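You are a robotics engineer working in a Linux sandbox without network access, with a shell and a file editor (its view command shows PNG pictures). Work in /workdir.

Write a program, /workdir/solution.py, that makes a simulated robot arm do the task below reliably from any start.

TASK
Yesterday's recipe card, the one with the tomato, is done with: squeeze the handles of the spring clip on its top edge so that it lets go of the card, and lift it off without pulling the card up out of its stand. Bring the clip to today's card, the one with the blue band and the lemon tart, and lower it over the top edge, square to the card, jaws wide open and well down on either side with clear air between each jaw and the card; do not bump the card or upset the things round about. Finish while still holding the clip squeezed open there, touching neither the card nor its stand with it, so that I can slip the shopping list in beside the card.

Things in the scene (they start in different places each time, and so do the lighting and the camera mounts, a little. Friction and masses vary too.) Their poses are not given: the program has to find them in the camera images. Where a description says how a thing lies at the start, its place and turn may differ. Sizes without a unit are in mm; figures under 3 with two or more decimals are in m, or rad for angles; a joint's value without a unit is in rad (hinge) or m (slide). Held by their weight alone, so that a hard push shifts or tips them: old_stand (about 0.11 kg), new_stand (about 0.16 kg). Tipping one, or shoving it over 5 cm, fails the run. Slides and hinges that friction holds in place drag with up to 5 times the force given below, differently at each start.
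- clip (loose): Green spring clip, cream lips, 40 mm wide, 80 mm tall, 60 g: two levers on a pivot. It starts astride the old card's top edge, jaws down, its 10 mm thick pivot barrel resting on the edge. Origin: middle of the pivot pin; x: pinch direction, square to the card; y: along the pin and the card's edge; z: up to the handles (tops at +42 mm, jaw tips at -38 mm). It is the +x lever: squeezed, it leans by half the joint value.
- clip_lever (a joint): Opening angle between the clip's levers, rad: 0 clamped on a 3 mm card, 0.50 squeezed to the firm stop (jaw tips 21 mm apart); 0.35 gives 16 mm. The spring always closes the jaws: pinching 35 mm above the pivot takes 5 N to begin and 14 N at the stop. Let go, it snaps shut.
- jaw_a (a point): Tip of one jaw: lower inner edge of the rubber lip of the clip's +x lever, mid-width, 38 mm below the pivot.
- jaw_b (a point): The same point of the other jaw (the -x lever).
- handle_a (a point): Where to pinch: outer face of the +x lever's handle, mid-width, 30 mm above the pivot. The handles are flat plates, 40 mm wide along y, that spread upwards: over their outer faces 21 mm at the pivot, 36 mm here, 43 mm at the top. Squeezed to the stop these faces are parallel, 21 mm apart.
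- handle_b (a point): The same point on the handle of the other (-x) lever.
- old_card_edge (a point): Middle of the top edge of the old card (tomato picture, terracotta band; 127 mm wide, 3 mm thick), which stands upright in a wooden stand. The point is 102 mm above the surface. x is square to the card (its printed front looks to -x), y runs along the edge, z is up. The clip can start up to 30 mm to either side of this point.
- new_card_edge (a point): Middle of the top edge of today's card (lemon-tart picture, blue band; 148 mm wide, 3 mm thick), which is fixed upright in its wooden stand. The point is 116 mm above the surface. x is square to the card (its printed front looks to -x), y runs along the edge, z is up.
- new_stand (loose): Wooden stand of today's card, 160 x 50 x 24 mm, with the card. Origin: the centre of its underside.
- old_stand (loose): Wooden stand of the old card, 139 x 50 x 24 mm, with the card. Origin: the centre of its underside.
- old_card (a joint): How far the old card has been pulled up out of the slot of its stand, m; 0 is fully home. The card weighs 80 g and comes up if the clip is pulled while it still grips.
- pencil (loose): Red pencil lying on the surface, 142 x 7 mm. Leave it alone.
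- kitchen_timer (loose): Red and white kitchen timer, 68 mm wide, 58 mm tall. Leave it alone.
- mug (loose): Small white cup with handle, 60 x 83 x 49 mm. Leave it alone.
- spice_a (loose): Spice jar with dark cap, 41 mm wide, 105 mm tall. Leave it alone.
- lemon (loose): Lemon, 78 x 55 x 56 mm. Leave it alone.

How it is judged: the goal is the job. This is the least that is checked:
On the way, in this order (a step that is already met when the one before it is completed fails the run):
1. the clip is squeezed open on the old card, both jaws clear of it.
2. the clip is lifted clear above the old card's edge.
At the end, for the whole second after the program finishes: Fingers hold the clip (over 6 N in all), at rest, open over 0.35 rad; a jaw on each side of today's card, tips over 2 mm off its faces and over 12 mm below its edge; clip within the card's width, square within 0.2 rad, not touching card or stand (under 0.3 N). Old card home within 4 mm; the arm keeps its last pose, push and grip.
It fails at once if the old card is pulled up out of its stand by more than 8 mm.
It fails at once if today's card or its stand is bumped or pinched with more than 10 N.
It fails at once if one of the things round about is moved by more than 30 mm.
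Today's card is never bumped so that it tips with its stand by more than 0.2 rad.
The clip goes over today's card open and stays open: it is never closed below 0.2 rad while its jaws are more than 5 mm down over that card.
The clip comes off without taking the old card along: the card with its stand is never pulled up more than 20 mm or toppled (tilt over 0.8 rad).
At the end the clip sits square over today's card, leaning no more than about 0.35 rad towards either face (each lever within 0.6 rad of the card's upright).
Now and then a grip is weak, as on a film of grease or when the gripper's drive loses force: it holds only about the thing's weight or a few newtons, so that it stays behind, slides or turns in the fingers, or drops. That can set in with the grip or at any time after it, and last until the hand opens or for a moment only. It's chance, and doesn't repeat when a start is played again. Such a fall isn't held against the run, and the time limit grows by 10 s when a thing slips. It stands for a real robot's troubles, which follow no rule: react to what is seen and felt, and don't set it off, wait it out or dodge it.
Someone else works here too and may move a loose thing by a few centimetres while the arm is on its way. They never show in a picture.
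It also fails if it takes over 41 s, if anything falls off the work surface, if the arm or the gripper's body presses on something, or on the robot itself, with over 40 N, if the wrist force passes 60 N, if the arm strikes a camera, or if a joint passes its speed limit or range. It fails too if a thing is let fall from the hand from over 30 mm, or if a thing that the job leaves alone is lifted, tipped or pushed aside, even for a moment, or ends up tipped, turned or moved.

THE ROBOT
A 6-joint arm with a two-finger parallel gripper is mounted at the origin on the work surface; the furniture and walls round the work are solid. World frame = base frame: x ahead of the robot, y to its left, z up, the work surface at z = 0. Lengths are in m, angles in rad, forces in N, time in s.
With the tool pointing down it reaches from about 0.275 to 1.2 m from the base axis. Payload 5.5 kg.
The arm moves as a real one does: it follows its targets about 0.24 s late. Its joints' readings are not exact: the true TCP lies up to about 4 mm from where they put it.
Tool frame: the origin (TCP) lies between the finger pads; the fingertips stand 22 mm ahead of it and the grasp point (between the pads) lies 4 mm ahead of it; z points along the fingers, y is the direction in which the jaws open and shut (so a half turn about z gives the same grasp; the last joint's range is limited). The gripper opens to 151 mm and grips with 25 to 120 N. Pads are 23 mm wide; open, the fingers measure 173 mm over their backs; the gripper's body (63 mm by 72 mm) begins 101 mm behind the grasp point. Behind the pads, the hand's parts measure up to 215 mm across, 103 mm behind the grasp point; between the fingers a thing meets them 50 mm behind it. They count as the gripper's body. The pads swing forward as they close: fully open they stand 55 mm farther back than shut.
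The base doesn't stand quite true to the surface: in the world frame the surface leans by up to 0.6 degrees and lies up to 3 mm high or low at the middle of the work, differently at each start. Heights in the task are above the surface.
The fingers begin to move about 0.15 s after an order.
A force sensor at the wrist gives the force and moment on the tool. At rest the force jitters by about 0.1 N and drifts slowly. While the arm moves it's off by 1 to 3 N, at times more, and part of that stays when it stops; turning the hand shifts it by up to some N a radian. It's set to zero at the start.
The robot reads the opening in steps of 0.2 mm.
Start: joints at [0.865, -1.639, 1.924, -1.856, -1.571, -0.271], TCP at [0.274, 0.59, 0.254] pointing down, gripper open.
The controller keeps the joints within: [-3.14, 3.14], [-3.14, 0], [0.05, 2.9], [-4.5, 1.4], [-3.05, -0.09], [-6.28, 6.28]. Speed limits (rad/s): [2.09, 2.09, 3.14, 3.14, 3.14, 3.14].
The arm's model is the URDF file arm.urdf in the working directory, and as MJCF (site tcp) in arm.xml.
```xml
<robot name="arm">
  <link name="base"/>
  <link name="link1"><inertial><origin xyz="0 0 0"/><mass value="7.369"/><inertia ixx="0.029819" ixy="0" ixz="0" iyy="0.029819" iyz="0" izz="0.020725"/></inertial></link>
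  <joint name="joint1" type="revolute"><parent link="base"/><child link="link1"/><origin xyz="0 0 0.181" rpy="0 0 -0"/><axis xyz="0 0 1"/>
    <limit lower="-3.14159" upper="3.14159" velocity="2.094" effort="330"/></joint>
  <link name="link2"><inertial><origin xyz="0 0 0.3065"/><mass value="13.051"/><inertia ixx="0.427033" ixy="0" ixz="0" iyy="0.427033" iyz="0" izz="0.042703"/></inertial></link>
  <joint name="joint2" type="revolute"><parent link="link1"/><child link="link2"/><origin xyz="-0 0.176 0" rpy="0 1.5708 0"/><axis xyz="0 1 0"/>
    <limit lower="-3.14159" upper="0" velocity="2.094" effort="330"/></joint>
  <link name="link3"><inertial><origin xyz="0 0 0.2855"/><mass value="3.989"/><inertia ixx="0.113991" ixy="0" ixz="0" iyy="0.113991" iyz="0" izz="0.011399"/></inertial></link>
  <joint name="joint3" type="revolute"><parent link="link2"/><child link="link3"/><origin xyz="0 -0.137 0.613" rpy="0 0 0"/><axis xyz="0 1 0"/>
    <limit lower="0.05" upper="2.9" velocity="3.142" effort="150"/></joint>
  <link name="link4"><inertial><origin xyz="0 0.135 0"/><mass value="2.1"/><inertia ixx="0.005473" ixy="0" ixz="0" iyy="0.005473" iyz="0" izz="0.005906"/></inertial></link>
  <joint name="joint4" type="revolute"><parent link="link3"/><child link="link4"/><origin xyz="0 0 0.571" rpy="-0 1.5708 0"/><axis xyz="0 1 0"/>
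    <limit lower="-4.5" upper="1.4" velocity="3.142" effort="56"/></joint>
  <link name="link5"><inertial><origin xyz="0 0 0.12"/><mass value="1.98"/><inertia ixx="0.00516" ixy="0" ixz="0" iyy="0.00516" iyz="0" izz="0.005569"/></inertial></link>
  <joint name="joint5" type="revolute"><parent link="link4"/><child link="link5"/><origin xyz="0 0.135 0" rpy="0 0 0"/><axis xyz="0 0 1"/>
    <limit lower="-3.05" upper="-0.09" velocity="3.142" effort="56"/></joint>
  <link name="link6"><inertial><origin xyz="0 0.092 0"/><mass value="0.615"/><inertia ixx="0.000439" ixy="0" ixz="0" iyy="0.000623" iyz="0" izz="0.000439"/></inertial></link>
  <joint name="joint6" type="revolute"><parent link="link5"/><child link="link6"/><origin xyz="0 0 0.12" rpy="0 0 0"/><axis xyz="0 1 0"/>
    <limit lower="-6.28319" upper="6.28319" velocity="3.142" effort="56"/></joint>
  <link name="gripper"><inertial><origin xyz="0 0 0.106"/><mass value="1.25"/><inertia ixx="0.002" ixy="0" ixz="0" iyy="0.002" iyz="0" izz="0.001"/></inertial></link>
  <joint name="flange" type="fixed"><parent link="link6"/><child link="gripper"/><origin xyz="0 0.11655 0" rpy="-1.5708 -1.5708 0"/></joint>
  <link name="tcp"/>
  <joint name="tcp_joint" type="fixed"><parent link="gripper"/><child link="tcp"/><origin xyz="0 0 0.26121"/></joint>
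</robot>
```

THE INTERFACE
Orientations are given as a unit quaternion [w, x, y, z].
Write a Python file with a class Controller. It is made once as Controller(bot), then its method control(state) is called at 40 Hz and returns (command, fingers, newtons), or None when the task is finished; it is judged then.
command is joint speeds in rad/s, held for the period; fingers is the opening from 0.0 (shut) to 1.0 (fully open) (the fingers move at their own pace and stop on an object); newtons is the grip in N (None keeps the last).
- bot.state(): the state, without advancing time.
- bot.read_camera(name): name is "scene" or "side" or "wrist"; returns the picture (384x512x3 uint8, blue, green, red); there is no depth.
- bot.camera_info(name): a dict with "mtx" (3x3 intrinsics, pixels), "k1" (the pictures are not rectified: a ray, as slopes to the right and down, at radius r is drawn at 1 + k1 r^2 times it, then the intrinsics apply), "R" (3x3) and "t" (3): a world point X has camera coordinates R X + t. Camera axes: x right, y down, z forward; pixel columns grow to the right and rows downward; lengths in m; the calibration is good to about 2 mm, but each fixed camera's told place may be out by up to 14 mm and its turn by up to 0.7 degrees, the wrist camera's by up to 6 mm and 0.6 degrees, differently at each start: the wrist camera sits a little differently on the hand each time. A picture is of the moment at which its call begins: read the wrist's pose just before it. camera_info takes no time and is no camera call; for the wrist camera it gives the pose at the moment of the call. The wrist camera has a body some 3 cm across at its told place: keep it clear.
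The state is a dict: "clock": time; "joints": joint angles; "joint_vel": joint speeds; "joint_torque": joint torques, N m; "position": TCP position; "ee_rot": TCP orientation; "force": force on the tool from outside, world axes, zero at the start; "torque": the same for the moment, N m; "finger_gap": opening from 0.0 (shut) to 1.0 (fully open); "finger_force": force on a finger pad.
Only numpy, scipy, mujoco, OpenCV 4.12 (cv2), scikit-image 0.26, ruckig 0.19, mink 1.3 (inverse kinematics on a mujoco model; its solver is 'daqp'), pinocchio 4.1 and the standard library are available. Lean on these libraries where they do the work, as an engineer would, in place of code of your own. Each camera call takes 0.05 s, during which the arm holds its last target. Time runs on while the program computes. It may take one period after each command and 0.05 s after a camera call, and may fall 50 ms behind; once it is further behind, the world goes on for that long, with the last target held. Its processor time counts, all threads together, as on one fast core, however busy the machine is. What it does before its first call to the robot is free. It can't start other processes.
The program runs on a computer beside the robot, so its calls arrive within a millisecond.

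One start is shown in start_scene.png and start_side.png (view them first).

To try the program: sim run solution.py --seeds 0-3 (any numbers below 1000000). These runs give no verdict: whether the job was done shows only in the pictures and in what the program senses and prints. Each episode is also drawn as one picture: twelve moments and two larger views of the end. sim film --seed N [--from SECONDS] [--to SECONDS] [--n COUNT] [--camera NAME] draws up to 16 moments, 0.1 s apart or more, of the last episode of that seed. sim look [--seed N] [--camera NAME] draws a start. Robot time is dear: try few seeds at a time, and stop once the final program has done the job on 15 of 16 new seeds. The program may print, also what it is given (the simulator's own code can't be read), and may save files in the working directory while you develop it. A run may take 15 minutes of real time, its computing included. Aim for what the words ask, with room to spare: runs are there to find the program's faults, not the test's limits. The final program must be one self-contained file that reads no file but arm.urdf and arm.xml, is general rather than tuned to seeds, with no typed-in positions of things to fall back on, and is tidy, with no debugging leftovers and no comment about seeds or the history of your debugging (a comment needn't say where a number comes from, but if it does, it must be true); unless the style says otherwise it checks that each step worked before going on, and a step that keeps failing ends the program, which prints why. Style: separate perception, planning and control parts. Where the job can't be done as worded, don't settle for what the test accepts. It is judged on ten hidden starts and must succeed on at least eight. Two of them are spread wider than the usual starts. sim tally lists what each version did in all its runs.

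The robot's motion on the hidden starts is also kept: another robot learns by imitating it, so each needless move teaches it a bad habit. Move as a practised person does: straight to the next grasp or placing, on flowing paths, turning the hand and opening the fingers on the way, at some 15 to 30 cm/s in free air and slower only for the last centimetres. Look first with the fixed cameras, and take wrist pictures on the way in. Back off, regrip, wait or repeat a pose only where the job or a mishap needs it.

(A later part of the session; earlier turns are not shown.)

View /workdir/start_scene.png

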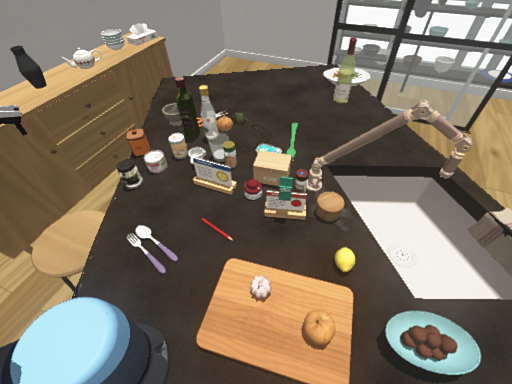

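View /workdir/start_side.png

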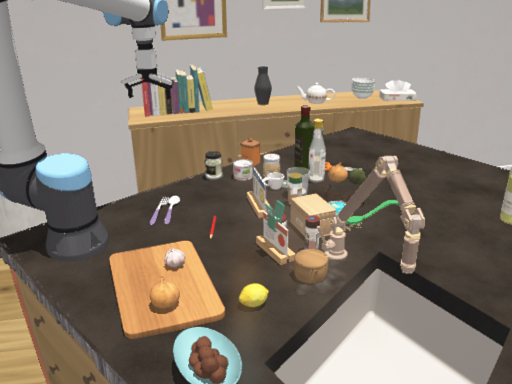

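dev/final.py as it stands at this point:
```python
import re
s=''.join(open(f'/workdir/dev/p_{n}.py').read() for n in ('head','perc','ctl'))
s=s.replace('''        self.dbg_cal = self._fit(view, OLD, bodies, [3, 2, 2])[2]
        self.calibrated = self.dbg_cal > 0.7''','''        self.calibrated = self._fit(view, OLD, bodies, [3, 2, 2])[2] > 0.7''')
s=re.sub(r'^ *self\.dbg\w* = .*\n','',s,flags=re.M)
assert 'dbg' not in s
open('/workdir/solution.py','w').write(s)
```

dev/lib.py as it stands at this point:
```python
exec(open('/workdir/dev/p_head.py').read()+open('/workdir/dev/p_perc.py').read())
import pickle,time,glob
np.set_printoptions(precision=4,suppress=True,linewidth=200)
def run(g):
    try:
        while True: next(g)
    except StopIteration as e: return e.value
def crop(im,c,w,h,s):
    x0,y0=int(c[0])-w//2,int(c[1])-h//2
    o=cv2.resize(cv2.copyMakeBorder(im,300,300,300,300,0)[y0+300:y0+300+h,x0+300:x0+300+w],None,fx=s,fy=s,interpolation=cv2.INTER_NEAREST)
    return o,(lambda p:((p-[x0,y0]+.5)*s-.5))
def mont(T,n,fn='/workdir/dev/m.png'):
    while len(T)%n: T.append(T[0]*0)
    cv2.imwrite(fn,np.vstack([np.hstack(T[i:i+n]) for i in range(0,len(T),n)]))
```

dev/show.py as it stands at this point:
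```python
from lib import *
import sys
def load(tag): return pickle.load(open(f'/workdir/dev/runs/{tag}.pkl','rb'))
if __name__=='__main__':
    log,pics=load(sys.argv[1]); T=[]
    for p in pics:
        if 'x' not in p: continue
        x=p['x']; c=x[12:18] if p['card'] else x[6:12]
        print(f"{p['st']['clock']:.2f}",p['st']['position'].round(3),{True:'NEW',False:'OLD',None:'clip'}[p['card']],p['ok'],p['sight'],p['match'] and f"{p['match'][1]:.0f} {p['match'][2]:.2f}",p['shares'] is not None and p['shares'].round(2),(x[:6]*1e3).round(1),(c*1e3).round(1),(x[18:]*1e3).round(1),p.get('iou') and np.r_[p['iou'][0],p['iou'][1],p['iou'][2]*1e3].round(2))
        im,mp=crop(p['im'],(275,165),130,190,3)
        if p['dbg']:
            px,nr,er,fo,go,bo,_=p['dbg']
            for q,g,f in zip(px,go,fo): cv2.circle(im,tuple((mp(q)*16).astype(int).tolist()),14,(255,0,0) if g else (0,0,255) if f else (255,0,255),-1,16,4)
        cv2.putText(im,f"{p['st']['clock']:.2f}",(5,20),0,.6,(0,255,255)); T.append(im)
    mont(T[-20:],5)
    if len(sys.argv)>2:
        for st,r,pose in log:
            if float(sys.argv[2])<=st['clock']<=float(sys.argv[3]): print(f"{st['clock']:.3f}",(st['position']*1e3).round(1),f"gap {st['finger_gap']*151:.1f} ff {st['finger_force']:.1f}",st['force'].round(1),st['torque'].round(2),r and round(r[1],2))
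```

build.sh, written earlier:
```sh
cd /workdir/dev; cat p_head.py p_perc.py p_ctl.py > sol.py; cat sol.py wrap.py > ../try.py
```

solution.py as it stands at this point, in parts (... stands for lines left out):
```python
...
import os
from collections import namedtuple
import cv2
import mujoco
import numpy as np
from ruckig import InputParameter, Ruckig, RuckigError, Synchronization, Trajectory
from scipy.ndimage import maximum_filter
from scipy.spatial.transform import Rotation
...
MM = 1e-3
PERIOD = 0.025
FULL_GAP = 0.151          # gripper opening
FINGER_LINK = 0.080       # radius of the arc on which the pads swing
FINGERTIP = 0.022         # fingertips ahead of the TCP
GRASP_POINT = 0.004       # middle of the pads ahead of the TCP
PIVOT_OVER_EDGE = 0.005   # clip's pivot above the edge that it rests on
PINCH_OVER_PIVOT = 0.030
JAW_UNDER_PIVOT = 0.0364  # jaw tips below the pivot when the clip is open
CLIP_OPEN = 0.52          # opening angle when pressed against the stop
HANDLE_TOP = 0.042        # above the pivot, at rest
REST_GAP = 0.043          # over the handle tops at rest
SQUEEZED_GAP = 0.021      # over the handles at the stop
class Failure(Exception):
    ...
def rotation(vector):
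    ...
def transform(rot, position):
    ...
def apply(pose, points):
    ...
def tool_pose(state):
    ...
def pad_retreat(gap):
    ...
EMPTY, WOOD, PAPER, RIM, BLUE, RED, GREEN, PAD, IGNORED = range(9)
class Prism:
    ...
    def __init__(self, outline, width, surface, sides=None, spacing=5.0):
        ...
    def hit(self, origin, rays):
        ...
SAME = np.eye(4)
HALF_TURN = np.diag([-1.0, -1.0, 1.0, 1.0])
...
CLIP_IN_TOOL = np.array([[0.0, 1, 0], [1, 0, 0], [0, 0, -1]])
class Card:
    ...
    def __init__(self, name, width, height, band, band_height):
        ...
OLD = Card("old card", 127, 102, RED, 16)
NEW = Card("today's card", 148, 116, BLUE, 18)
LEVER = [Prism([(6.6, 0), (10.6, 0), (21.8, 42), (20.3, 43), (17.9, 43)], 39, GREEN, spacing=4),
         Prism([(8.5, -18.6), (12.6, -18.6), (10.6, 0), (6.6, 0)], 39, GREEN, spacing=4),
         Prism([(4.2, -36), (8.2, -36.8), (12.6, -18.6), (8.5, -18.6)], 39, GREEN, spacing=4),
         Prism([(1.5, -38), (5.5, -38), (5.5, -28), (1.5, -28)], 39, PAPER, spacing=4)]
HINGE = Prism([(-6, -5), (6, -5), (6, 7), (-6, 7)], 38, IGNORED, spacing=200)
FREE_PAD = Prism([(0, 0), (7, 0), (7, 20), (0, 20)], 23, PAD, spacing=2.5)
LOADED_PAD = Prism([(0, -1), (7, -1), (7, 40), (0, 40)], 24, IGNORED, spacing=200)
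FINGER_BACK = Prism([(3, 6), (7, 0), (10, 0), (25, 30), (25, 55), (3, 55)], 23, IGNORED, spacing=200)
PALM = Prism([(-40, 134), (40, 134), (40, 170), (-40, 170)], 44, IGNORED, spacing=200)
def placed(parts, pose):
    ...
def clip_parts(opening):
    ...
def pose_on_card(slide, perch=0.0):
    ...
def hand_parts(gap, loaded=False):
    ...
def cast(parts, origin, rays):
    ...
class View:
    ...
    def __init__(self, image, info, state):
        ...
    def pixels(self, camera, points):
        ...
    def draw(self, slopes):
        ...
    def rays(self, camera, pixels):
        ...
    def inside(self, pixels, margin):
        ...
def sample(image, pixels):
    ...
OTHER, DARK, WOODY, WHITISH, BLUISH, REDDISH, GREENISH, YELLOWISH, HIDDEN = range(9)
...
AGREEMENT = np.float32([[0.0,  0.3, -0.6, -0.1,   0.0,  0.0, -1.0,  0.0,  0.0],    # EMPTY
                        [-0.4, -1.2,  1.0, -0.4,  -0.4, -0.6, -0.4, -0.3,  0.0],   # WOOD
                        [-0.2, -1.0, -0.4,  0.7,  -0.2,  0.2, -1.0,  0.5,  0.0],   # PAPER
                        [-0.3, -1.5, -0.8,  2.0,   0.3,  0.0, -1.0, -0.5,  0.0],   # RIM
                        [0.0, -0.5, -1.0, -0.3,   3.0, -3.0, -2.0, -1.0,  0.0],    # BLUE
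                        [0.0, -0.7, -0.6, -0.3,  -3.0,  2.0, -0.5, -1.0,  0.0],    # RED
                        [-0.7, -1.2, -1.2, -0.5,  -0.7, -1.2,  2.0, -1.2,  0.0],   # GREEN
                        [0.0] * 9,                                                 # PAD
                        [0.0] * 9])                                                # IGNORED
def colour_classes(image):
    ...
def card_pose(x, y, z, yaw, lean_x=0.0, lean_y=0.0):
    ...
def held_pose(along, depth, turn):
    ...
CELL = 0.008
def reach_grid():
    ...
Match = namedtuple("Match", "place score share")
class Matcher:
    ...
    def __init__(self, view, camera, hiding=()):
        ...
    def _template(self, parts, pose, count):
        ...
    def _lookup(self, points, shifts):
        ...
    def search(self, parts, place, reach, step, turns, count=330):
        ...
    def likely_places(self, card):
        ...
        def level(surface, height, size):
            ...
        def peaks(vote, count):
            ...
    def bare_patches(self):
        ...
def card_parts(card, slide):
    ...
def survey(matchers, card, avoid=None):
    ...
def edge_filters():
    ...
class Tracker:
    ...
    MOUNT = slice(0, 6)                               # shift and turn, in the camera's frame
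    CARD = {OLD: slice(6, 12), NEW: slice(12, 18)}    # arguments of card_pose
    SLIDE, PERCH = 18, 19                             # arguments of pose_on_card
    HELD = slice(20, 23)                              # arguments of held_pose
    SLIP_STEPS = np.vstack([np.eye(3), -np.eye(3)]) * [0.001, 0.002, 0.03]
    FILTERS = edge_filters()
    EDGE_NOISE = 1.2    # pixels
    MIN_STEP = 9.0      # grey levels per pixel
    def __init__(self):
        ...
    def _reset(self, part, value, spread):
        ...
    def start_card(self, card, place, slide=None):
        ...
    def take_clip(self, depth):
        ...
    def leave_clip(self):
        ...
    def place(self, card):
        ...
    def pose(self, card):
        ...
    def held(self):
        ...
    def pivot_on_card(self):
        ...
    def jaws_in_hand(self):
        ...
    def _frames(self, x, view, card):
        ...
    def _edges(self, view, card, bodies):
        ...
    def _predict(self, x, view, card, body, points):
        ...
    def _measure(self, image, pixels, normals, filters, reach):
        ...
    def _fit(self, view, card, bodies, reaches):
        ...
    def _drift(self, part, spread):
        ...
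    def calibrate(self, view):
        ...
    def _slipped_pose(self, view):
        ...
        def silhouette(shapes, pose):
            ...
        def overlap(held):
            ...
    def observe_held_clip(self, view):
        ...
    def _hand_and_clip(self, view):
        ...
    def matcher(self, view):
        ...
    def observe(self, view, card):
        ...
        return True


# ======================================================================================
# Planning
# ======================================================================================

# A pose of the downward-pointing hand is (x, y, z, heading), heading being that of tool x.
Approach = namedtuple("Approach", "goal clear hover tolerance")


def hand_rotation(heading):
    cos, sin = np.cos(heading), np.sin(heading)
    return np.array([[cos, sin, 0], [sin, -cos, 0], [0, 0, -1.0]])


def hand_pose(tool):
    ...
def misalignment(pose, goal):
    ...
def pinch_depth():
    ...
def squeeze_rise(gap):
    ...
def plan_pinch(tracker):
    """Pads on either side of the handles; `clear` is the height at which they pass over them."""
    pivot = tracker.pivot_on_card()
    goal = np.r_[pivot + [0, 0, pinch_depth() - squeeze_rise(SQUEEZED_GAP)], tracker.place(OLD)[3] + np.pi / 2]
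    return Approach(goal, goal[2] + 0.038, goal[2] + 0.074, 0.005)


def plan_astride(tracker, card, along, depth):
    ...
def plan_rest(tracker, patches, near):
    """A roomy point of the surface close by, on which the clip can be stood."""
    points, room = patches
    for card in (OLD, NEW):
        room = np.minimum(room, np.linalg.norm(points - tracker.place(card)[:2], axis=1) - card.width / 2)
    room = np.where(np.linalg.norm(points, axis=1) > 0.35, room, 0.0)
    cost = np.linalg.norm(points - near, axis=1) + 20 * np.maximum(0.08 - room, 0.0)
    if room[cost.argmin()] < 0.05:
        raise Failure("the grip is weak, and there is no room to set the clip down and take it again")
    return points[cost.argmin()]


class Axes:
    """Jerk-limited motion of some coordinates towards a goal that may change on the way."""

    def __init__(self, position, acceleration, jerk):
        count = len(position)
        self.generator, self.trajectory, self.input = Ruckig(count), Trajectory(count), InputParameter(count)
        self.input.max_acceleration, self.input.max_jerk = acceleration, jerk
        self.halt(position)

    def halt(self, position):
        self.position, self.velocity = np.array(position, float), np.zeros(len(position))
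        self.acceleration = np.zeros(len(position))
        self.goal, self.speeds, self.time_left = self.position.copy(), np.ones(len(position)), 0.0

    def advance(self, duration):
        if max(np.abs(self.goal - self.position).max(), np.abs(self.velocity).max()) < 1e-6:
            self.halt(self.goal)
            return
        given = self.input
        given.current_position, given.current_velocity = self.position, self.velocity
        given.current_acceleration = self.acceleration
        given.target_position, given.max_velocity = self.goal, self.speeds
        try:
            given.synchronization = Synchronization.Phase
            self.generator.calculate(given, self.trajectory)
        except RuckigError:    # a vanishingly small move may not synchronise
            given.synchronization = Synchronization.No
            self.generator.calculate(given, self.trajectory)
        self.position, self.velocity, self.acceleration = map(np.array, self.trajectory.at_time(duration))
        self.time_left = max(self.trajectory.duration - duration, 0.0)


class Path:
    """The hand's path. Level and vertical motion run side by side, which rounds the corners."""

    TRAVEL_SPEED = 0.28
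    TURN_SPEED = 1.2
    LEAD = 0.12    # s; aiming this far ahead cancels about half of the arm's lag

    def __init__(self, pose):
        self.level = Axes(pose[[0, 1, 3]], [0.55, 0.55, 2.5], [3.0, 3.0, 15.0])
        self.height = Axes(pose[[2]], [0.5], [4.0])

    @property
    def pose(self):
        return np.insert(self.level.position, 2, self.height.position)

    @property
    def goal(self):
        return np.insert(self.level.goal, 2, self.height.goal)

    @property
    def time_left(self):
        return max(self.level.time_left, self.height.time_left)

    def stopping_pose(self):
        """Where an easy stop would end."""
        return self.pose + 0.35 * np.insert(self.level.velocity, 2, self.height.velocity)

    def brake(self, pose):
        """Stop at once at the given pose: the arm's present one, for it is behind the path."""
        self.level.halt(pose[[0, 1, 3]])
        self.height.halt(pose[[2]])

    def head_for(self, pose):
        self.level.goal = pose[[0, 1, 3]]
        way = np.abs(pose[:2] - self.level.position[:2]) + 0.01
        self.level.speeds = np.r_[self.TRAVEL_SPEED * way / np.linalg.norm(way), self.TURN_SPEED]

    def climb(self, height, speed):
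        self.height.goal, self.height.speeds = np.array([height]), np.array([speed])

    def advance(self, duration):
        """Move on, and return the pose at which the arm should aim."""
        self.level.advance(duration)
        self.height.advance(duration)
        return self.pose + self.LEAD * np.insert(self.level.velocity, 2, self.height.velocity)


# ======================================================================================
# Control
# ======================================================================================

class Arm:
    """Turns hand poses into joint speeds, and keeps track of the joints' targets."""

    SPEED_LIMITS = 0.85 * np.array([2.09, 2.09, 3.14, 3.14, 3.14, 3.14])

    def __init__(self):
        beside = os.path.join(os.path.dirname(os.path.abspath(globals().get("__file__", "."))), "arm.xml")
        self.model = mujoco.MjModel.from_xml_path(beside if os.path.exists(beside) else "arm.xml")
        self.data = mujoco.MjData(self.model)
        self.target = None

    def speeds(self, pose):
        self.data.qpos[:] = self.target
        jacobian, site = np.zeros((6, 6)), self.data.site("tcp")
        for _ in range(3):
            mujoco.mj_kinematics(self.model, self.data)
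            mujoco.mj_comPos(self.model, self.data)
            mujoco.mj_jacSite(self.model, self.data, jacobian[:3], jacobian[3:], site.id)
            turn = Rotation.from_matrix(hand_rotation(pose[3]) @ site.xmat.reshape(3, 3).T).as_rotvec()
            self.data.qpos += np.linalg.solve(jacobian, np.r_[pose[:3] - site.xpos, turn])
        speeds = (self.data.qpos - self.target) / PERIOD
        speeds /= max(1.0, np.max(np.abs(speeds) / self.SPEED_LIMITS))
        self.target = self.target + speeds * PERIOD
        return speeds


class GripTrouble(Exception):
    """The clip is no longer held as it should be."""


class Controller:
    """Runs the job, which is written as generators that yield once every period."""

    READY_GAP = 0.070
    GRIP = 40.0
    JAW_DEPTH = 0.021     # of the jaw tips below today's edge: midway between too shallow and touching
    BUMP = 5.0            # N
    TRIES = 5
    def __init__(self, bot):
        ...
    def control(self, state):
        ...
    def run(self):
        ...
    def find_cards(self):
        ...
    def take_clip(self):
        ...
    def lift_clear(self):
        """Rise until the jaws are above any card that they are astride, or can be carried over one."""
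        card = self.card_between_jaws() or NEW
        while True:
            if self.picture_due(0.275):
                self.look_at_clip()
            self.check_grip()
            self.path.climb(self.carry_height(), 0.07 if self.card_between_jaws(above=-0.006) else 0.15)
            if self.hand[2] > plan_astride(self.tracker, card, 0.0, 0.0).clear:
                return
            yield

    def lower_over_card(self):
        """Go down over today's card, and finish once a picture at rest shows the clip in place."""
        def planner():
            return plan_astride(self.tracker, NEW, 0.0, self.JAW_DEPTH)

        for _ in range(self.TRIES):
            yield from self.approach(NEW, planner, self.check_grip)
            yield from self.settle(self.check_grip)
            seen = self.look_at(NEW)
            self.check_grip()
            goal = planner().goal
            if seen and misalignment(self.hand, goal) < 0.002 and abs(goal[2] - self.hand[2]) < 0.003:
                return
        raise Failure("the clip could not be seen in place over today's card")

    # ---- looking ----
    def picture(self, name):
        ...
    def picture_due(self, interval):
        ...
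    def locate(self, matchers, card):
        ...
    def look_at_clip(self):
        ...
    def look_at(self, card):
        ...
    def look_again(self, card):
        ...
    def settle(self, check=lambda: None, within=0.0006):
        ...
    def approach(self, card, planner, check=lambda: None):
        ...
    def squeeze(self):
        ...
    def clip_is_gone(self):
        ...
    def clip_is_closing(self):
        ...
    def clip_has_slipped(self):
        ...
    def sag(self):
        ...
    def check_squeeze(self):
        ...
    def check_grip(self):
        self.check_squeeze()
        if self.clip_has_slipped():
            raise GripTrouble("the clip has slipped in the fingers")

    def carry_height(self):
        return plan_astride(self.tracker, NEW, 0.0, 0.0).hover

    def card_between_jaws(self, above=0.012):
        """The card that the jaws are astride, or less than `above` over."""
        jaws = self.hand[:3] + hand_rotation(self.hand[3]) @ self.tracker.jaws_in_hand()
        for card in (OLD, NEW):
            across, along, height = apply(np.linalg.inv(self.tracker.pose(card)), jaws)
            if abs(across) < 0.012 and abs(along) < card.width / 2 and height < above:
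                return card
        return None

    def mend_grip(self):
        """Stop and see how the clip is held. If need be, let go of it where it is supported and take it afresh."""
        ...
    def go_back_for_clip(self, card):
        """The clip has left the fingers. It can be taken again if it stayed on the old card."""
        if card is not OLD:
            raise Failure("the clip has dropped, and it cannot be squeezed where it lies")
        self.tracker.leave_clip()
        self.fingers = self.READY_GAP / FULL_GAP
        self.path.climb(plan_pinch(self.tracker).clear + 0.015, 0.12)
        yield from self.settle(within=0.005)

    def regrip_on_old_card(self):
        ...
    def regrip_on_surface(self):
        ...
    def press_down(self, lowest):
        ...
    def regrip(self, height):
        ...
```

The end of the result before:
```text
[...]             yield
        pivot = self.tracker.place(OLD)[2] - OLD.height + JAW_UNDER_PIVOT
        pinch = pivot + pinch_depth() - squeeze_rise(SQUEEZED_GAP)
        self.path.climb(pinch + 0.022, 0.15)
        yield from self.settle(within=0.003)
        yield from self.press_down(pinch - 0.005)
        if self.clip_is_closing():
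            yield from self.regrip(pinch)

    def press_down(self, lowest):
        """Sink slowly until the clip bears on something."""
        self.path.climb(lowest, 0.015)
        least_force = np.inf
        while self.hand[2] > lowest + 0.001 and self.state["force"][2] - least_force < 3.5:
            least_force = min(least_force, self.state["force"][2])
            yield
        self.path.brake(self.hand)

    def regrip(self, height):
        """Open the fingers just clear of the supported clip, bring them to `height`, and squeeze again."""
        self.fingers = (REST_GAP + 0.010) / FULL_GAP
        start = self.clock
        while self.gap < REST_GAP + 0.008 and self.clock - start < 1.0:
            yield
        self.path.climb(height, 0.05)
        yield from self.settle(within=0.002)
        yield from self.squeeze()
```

```bash
cd /workdir/dev; python - <<'E'
s=open('p_ctl.py').read()
s=s.replace('''        beside = os.path.join(os.path.dirname(os.path.abspath(globals().get("__file__", "."))), "arm.xml")
        self.model = mujoco.MjModel.from_xml_path(beside if os.path.exists(beside) else "arm.xml")
''','''        folder = "" if os.path.exists("arm.xml") else os.path.dirname(__file__)
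        self.model = mujoco.MjModel.from_xml_path(os.path.join(folder, "arm.xml"))
''')
s=s.replace('''        """Rise until the jaws are above any card that they are astride, or can be carried over one."""
        card = self.card_between_jaws() or NEW
''','''        """Rise until the jaws can move off sideways. Today's card is the taller, and may stand close by."""
        far = np.linalg.norm(self.tracker.place(NEW)[:2] - self.hand[:2]) > 0.12
        card = OLD if far and self.card_between_jaws() is OLD else NEW
''')
s=s.replace('''< 0.003:
                return
        raise Failure("the clip could not''','''< 0.003:
                across, _, height = self.jaws_at(NEW) / MM
                print(f"{self.clock:.1f} s: holding the clip open, jaws {-height:.0f} mm down, "
                      f"{abs(across):.1f} mm off centre")
                return
        raise Failure("the clip could not''')
s=s.replace('''    def card_between_jaws(self, above=0.012):
        """The card that the jaws are astride, or less than `above` over."""
        jaws = self.hand[:3] + hand_rotation(self.hand[3]) @ self.tracker.jaws_in_hand()
        for card in (OLD, NEW):
            across, along, height = apply(np.linalg.inv(self.tracker.pose(card)), jaws)
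''','''    def jaws_at(self, card):
        """The point midway between the jaw tips, in a card's frame."""
        jaws = self.hand[:3] + hand_rotation(self.hand[3]) @ self.tracker.jaws_in_hand()
        return apply(np.linalg.inv(self.tracker.pose(card)), jaws)

    def card_between_jaws(self, above=0.012):
        """The card that the jaws are astride, or less than `above` over."""
        for card in (OLD, NEW):
            across, along, height = self.jaws_at(card)
''')
s=s.replace('''heading being that of tool x.
''','''heading being that of tool x.
# An approach: the final pose, the lowest height that clears the card, the height to travel at,
# and the misalignment under which the hand may go below `clear`.
''').replace('''"""Pads on either side of the handles; `clear` is the height at which they pass over them."""''','''"""The open pads on either side of the handles, at the height where the squeeze begins."""''')
s=s.replace("of the jaw tips below today's edge: midway between too shallow and touching","of the jaw tips below today's edge: well down, with the pivot barrel clear")
s=s.replace("the clip has dropped, and it cannot be squeezed where it lies","the clip has dropped away from the old card, and picking it up from there is not supported")
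open('p_ctl.py','w').write(s)
E
python final.py; sh build.sh; python - <<'E'
from lib import *
from show import load
im=np.full((600,1300,3),255,np.uint8)
for k,tag in enumerate(('30759','07655')):
    log,_=load(tag); t=np.array([l[0]['clock'] for l in log]); p=np.array([l[0]['position'] for l in log]); v=np.diff(p,axis=0)/np.diff(t)[:,None]
    for y,c in ((np.linalg.norm(v,axis=1),(0,0,0)),(np.abs(v[:,2]),(0,0,255))):
        cv2.polylines(im,[np.int32(np.c_[t[1:]*130,290+300*k-y*900])],False,c)
cv2.imwrite('m.png',im)
E
cd ..; sim run solution.py --seeds 200-207 | cut -c1-230
```

View /workdir/dev/m.png

```text
seed 200: ran (9.72 s, 0.15 s of it while the program computed)
  peaks (forces smoothed over 0.04 s; joint_speed as a share of its limit): {'wrist_N': 7.53, 'joint_speed': 0.28}
  printed:
    8.4 s: holding the clip open, jaws 20 mm down, 0.3 mm off centre
seed 201: ran (9.76 s, 0.16 s of it while the program computed)
  peaks (forces smoothed over 0.04 s; joint_speed as a share of its limit): {'wrist_N': 3.76, 'joint_speed': 0.25}
  printed:
    8.4 s: holding the clip open, jaws 20 mm down, 0.3 mm off centre
seed 202: ran (9.42 s, 0.14 s of it while the program computed)
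  peaks (forces smoothed over 0.04 s; joint_speed as a share of its limit): {'wrist_N': 4.33, 'joint_speed': 0.3}
  printed:
    8.1 s: holding the clip open, jaws 21 mm down, 0.1 mm off centre
seed 203: ran (11.07 s, 0.23 s of it while the program computed)
  peaks (forces smoothed over 0.04 s; joint_speed as a share of its limit): {'wrist_N': 4.0, 'joint_speed': 0.3}; upsets: ['new_stand was moved 23 mm at 7.5 s']
  printed:
    7.9 s: backing off from today's card
    9.7 s: holding the clip open, jaws 21 mm down, 0.1 mm off centre
seed 204: ran (9.57 s, 0.15 s of it while the program computed)
  peaks (forces smoothed over 0.04 s; joint_speed as a share of its limit): {'wrist_N': 4.59, 'joint_speed': 0.28}
  printed:
    8.2 s: holding the clip open, jaws 21 mm down, 0.1 mm off centre
seed 205: ran (11.02 s, 0.14 s of it while the program computed)
  peaks (forces smoothed over 0.04 s; joint_speed as a share of its limit): {'wrist_N': 4.11, 'joint_speed': 0.28}; upsets: ['new_stand was moved 21 mm at 2.2 s']
  printed:
    9.7 s: holding the clip open, jaws 20 mm down, 0.1 mm off centre
seed 206: ran (11.36 s, 0.21 s of it while the program computed)
  peaks (forces smoothed over 0.04 s; joint_speed as a share of its limit): {'wrist_N': 4.24, 'joint_speed': 0.32}; upsets: ['new_stand was moved 22 mm at 7.7 s']
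  printed:
    8.1 s: backing off from today's card
    10.0 s: holding the clip open, jaws 20 mm down, 0.3 mm off centre
seed 207: ran (10.47 s, 0.22 s of it while the program computed)
  peaks (forces smoothed over 0.04 s; joint_speed as a share of its limit): {'wrist_N': 3.74, 'joint_speed': 0.32}; upsets: ['new_stand was moved 16 mm at 2.3 s']
  printed:
    9.1 s: holding the clip open, jaws 21 mm down, 0.1 mm off centre
seed 200 drawn, picture: /workdir/pics/film_66_200.png
seed 201 drawn, picture: /workdir/pics/film_66_201.png
seed 202 drawn, picture: /workdir/pics/film_66_202.png
seed 203 drawn, picture: /workdir/pics/film_66_203.png
seed 204 drawn, picture: /workdir/pics/film_66_204.png
seed 205 drawn, picture: /workdir/pics/film_66_205.png
seed 206 drawn, picture: /workdir/pics/film_66_206.png
seed 207 drawn, picture: /workdir/pics/film_66_207.png
8 run
```

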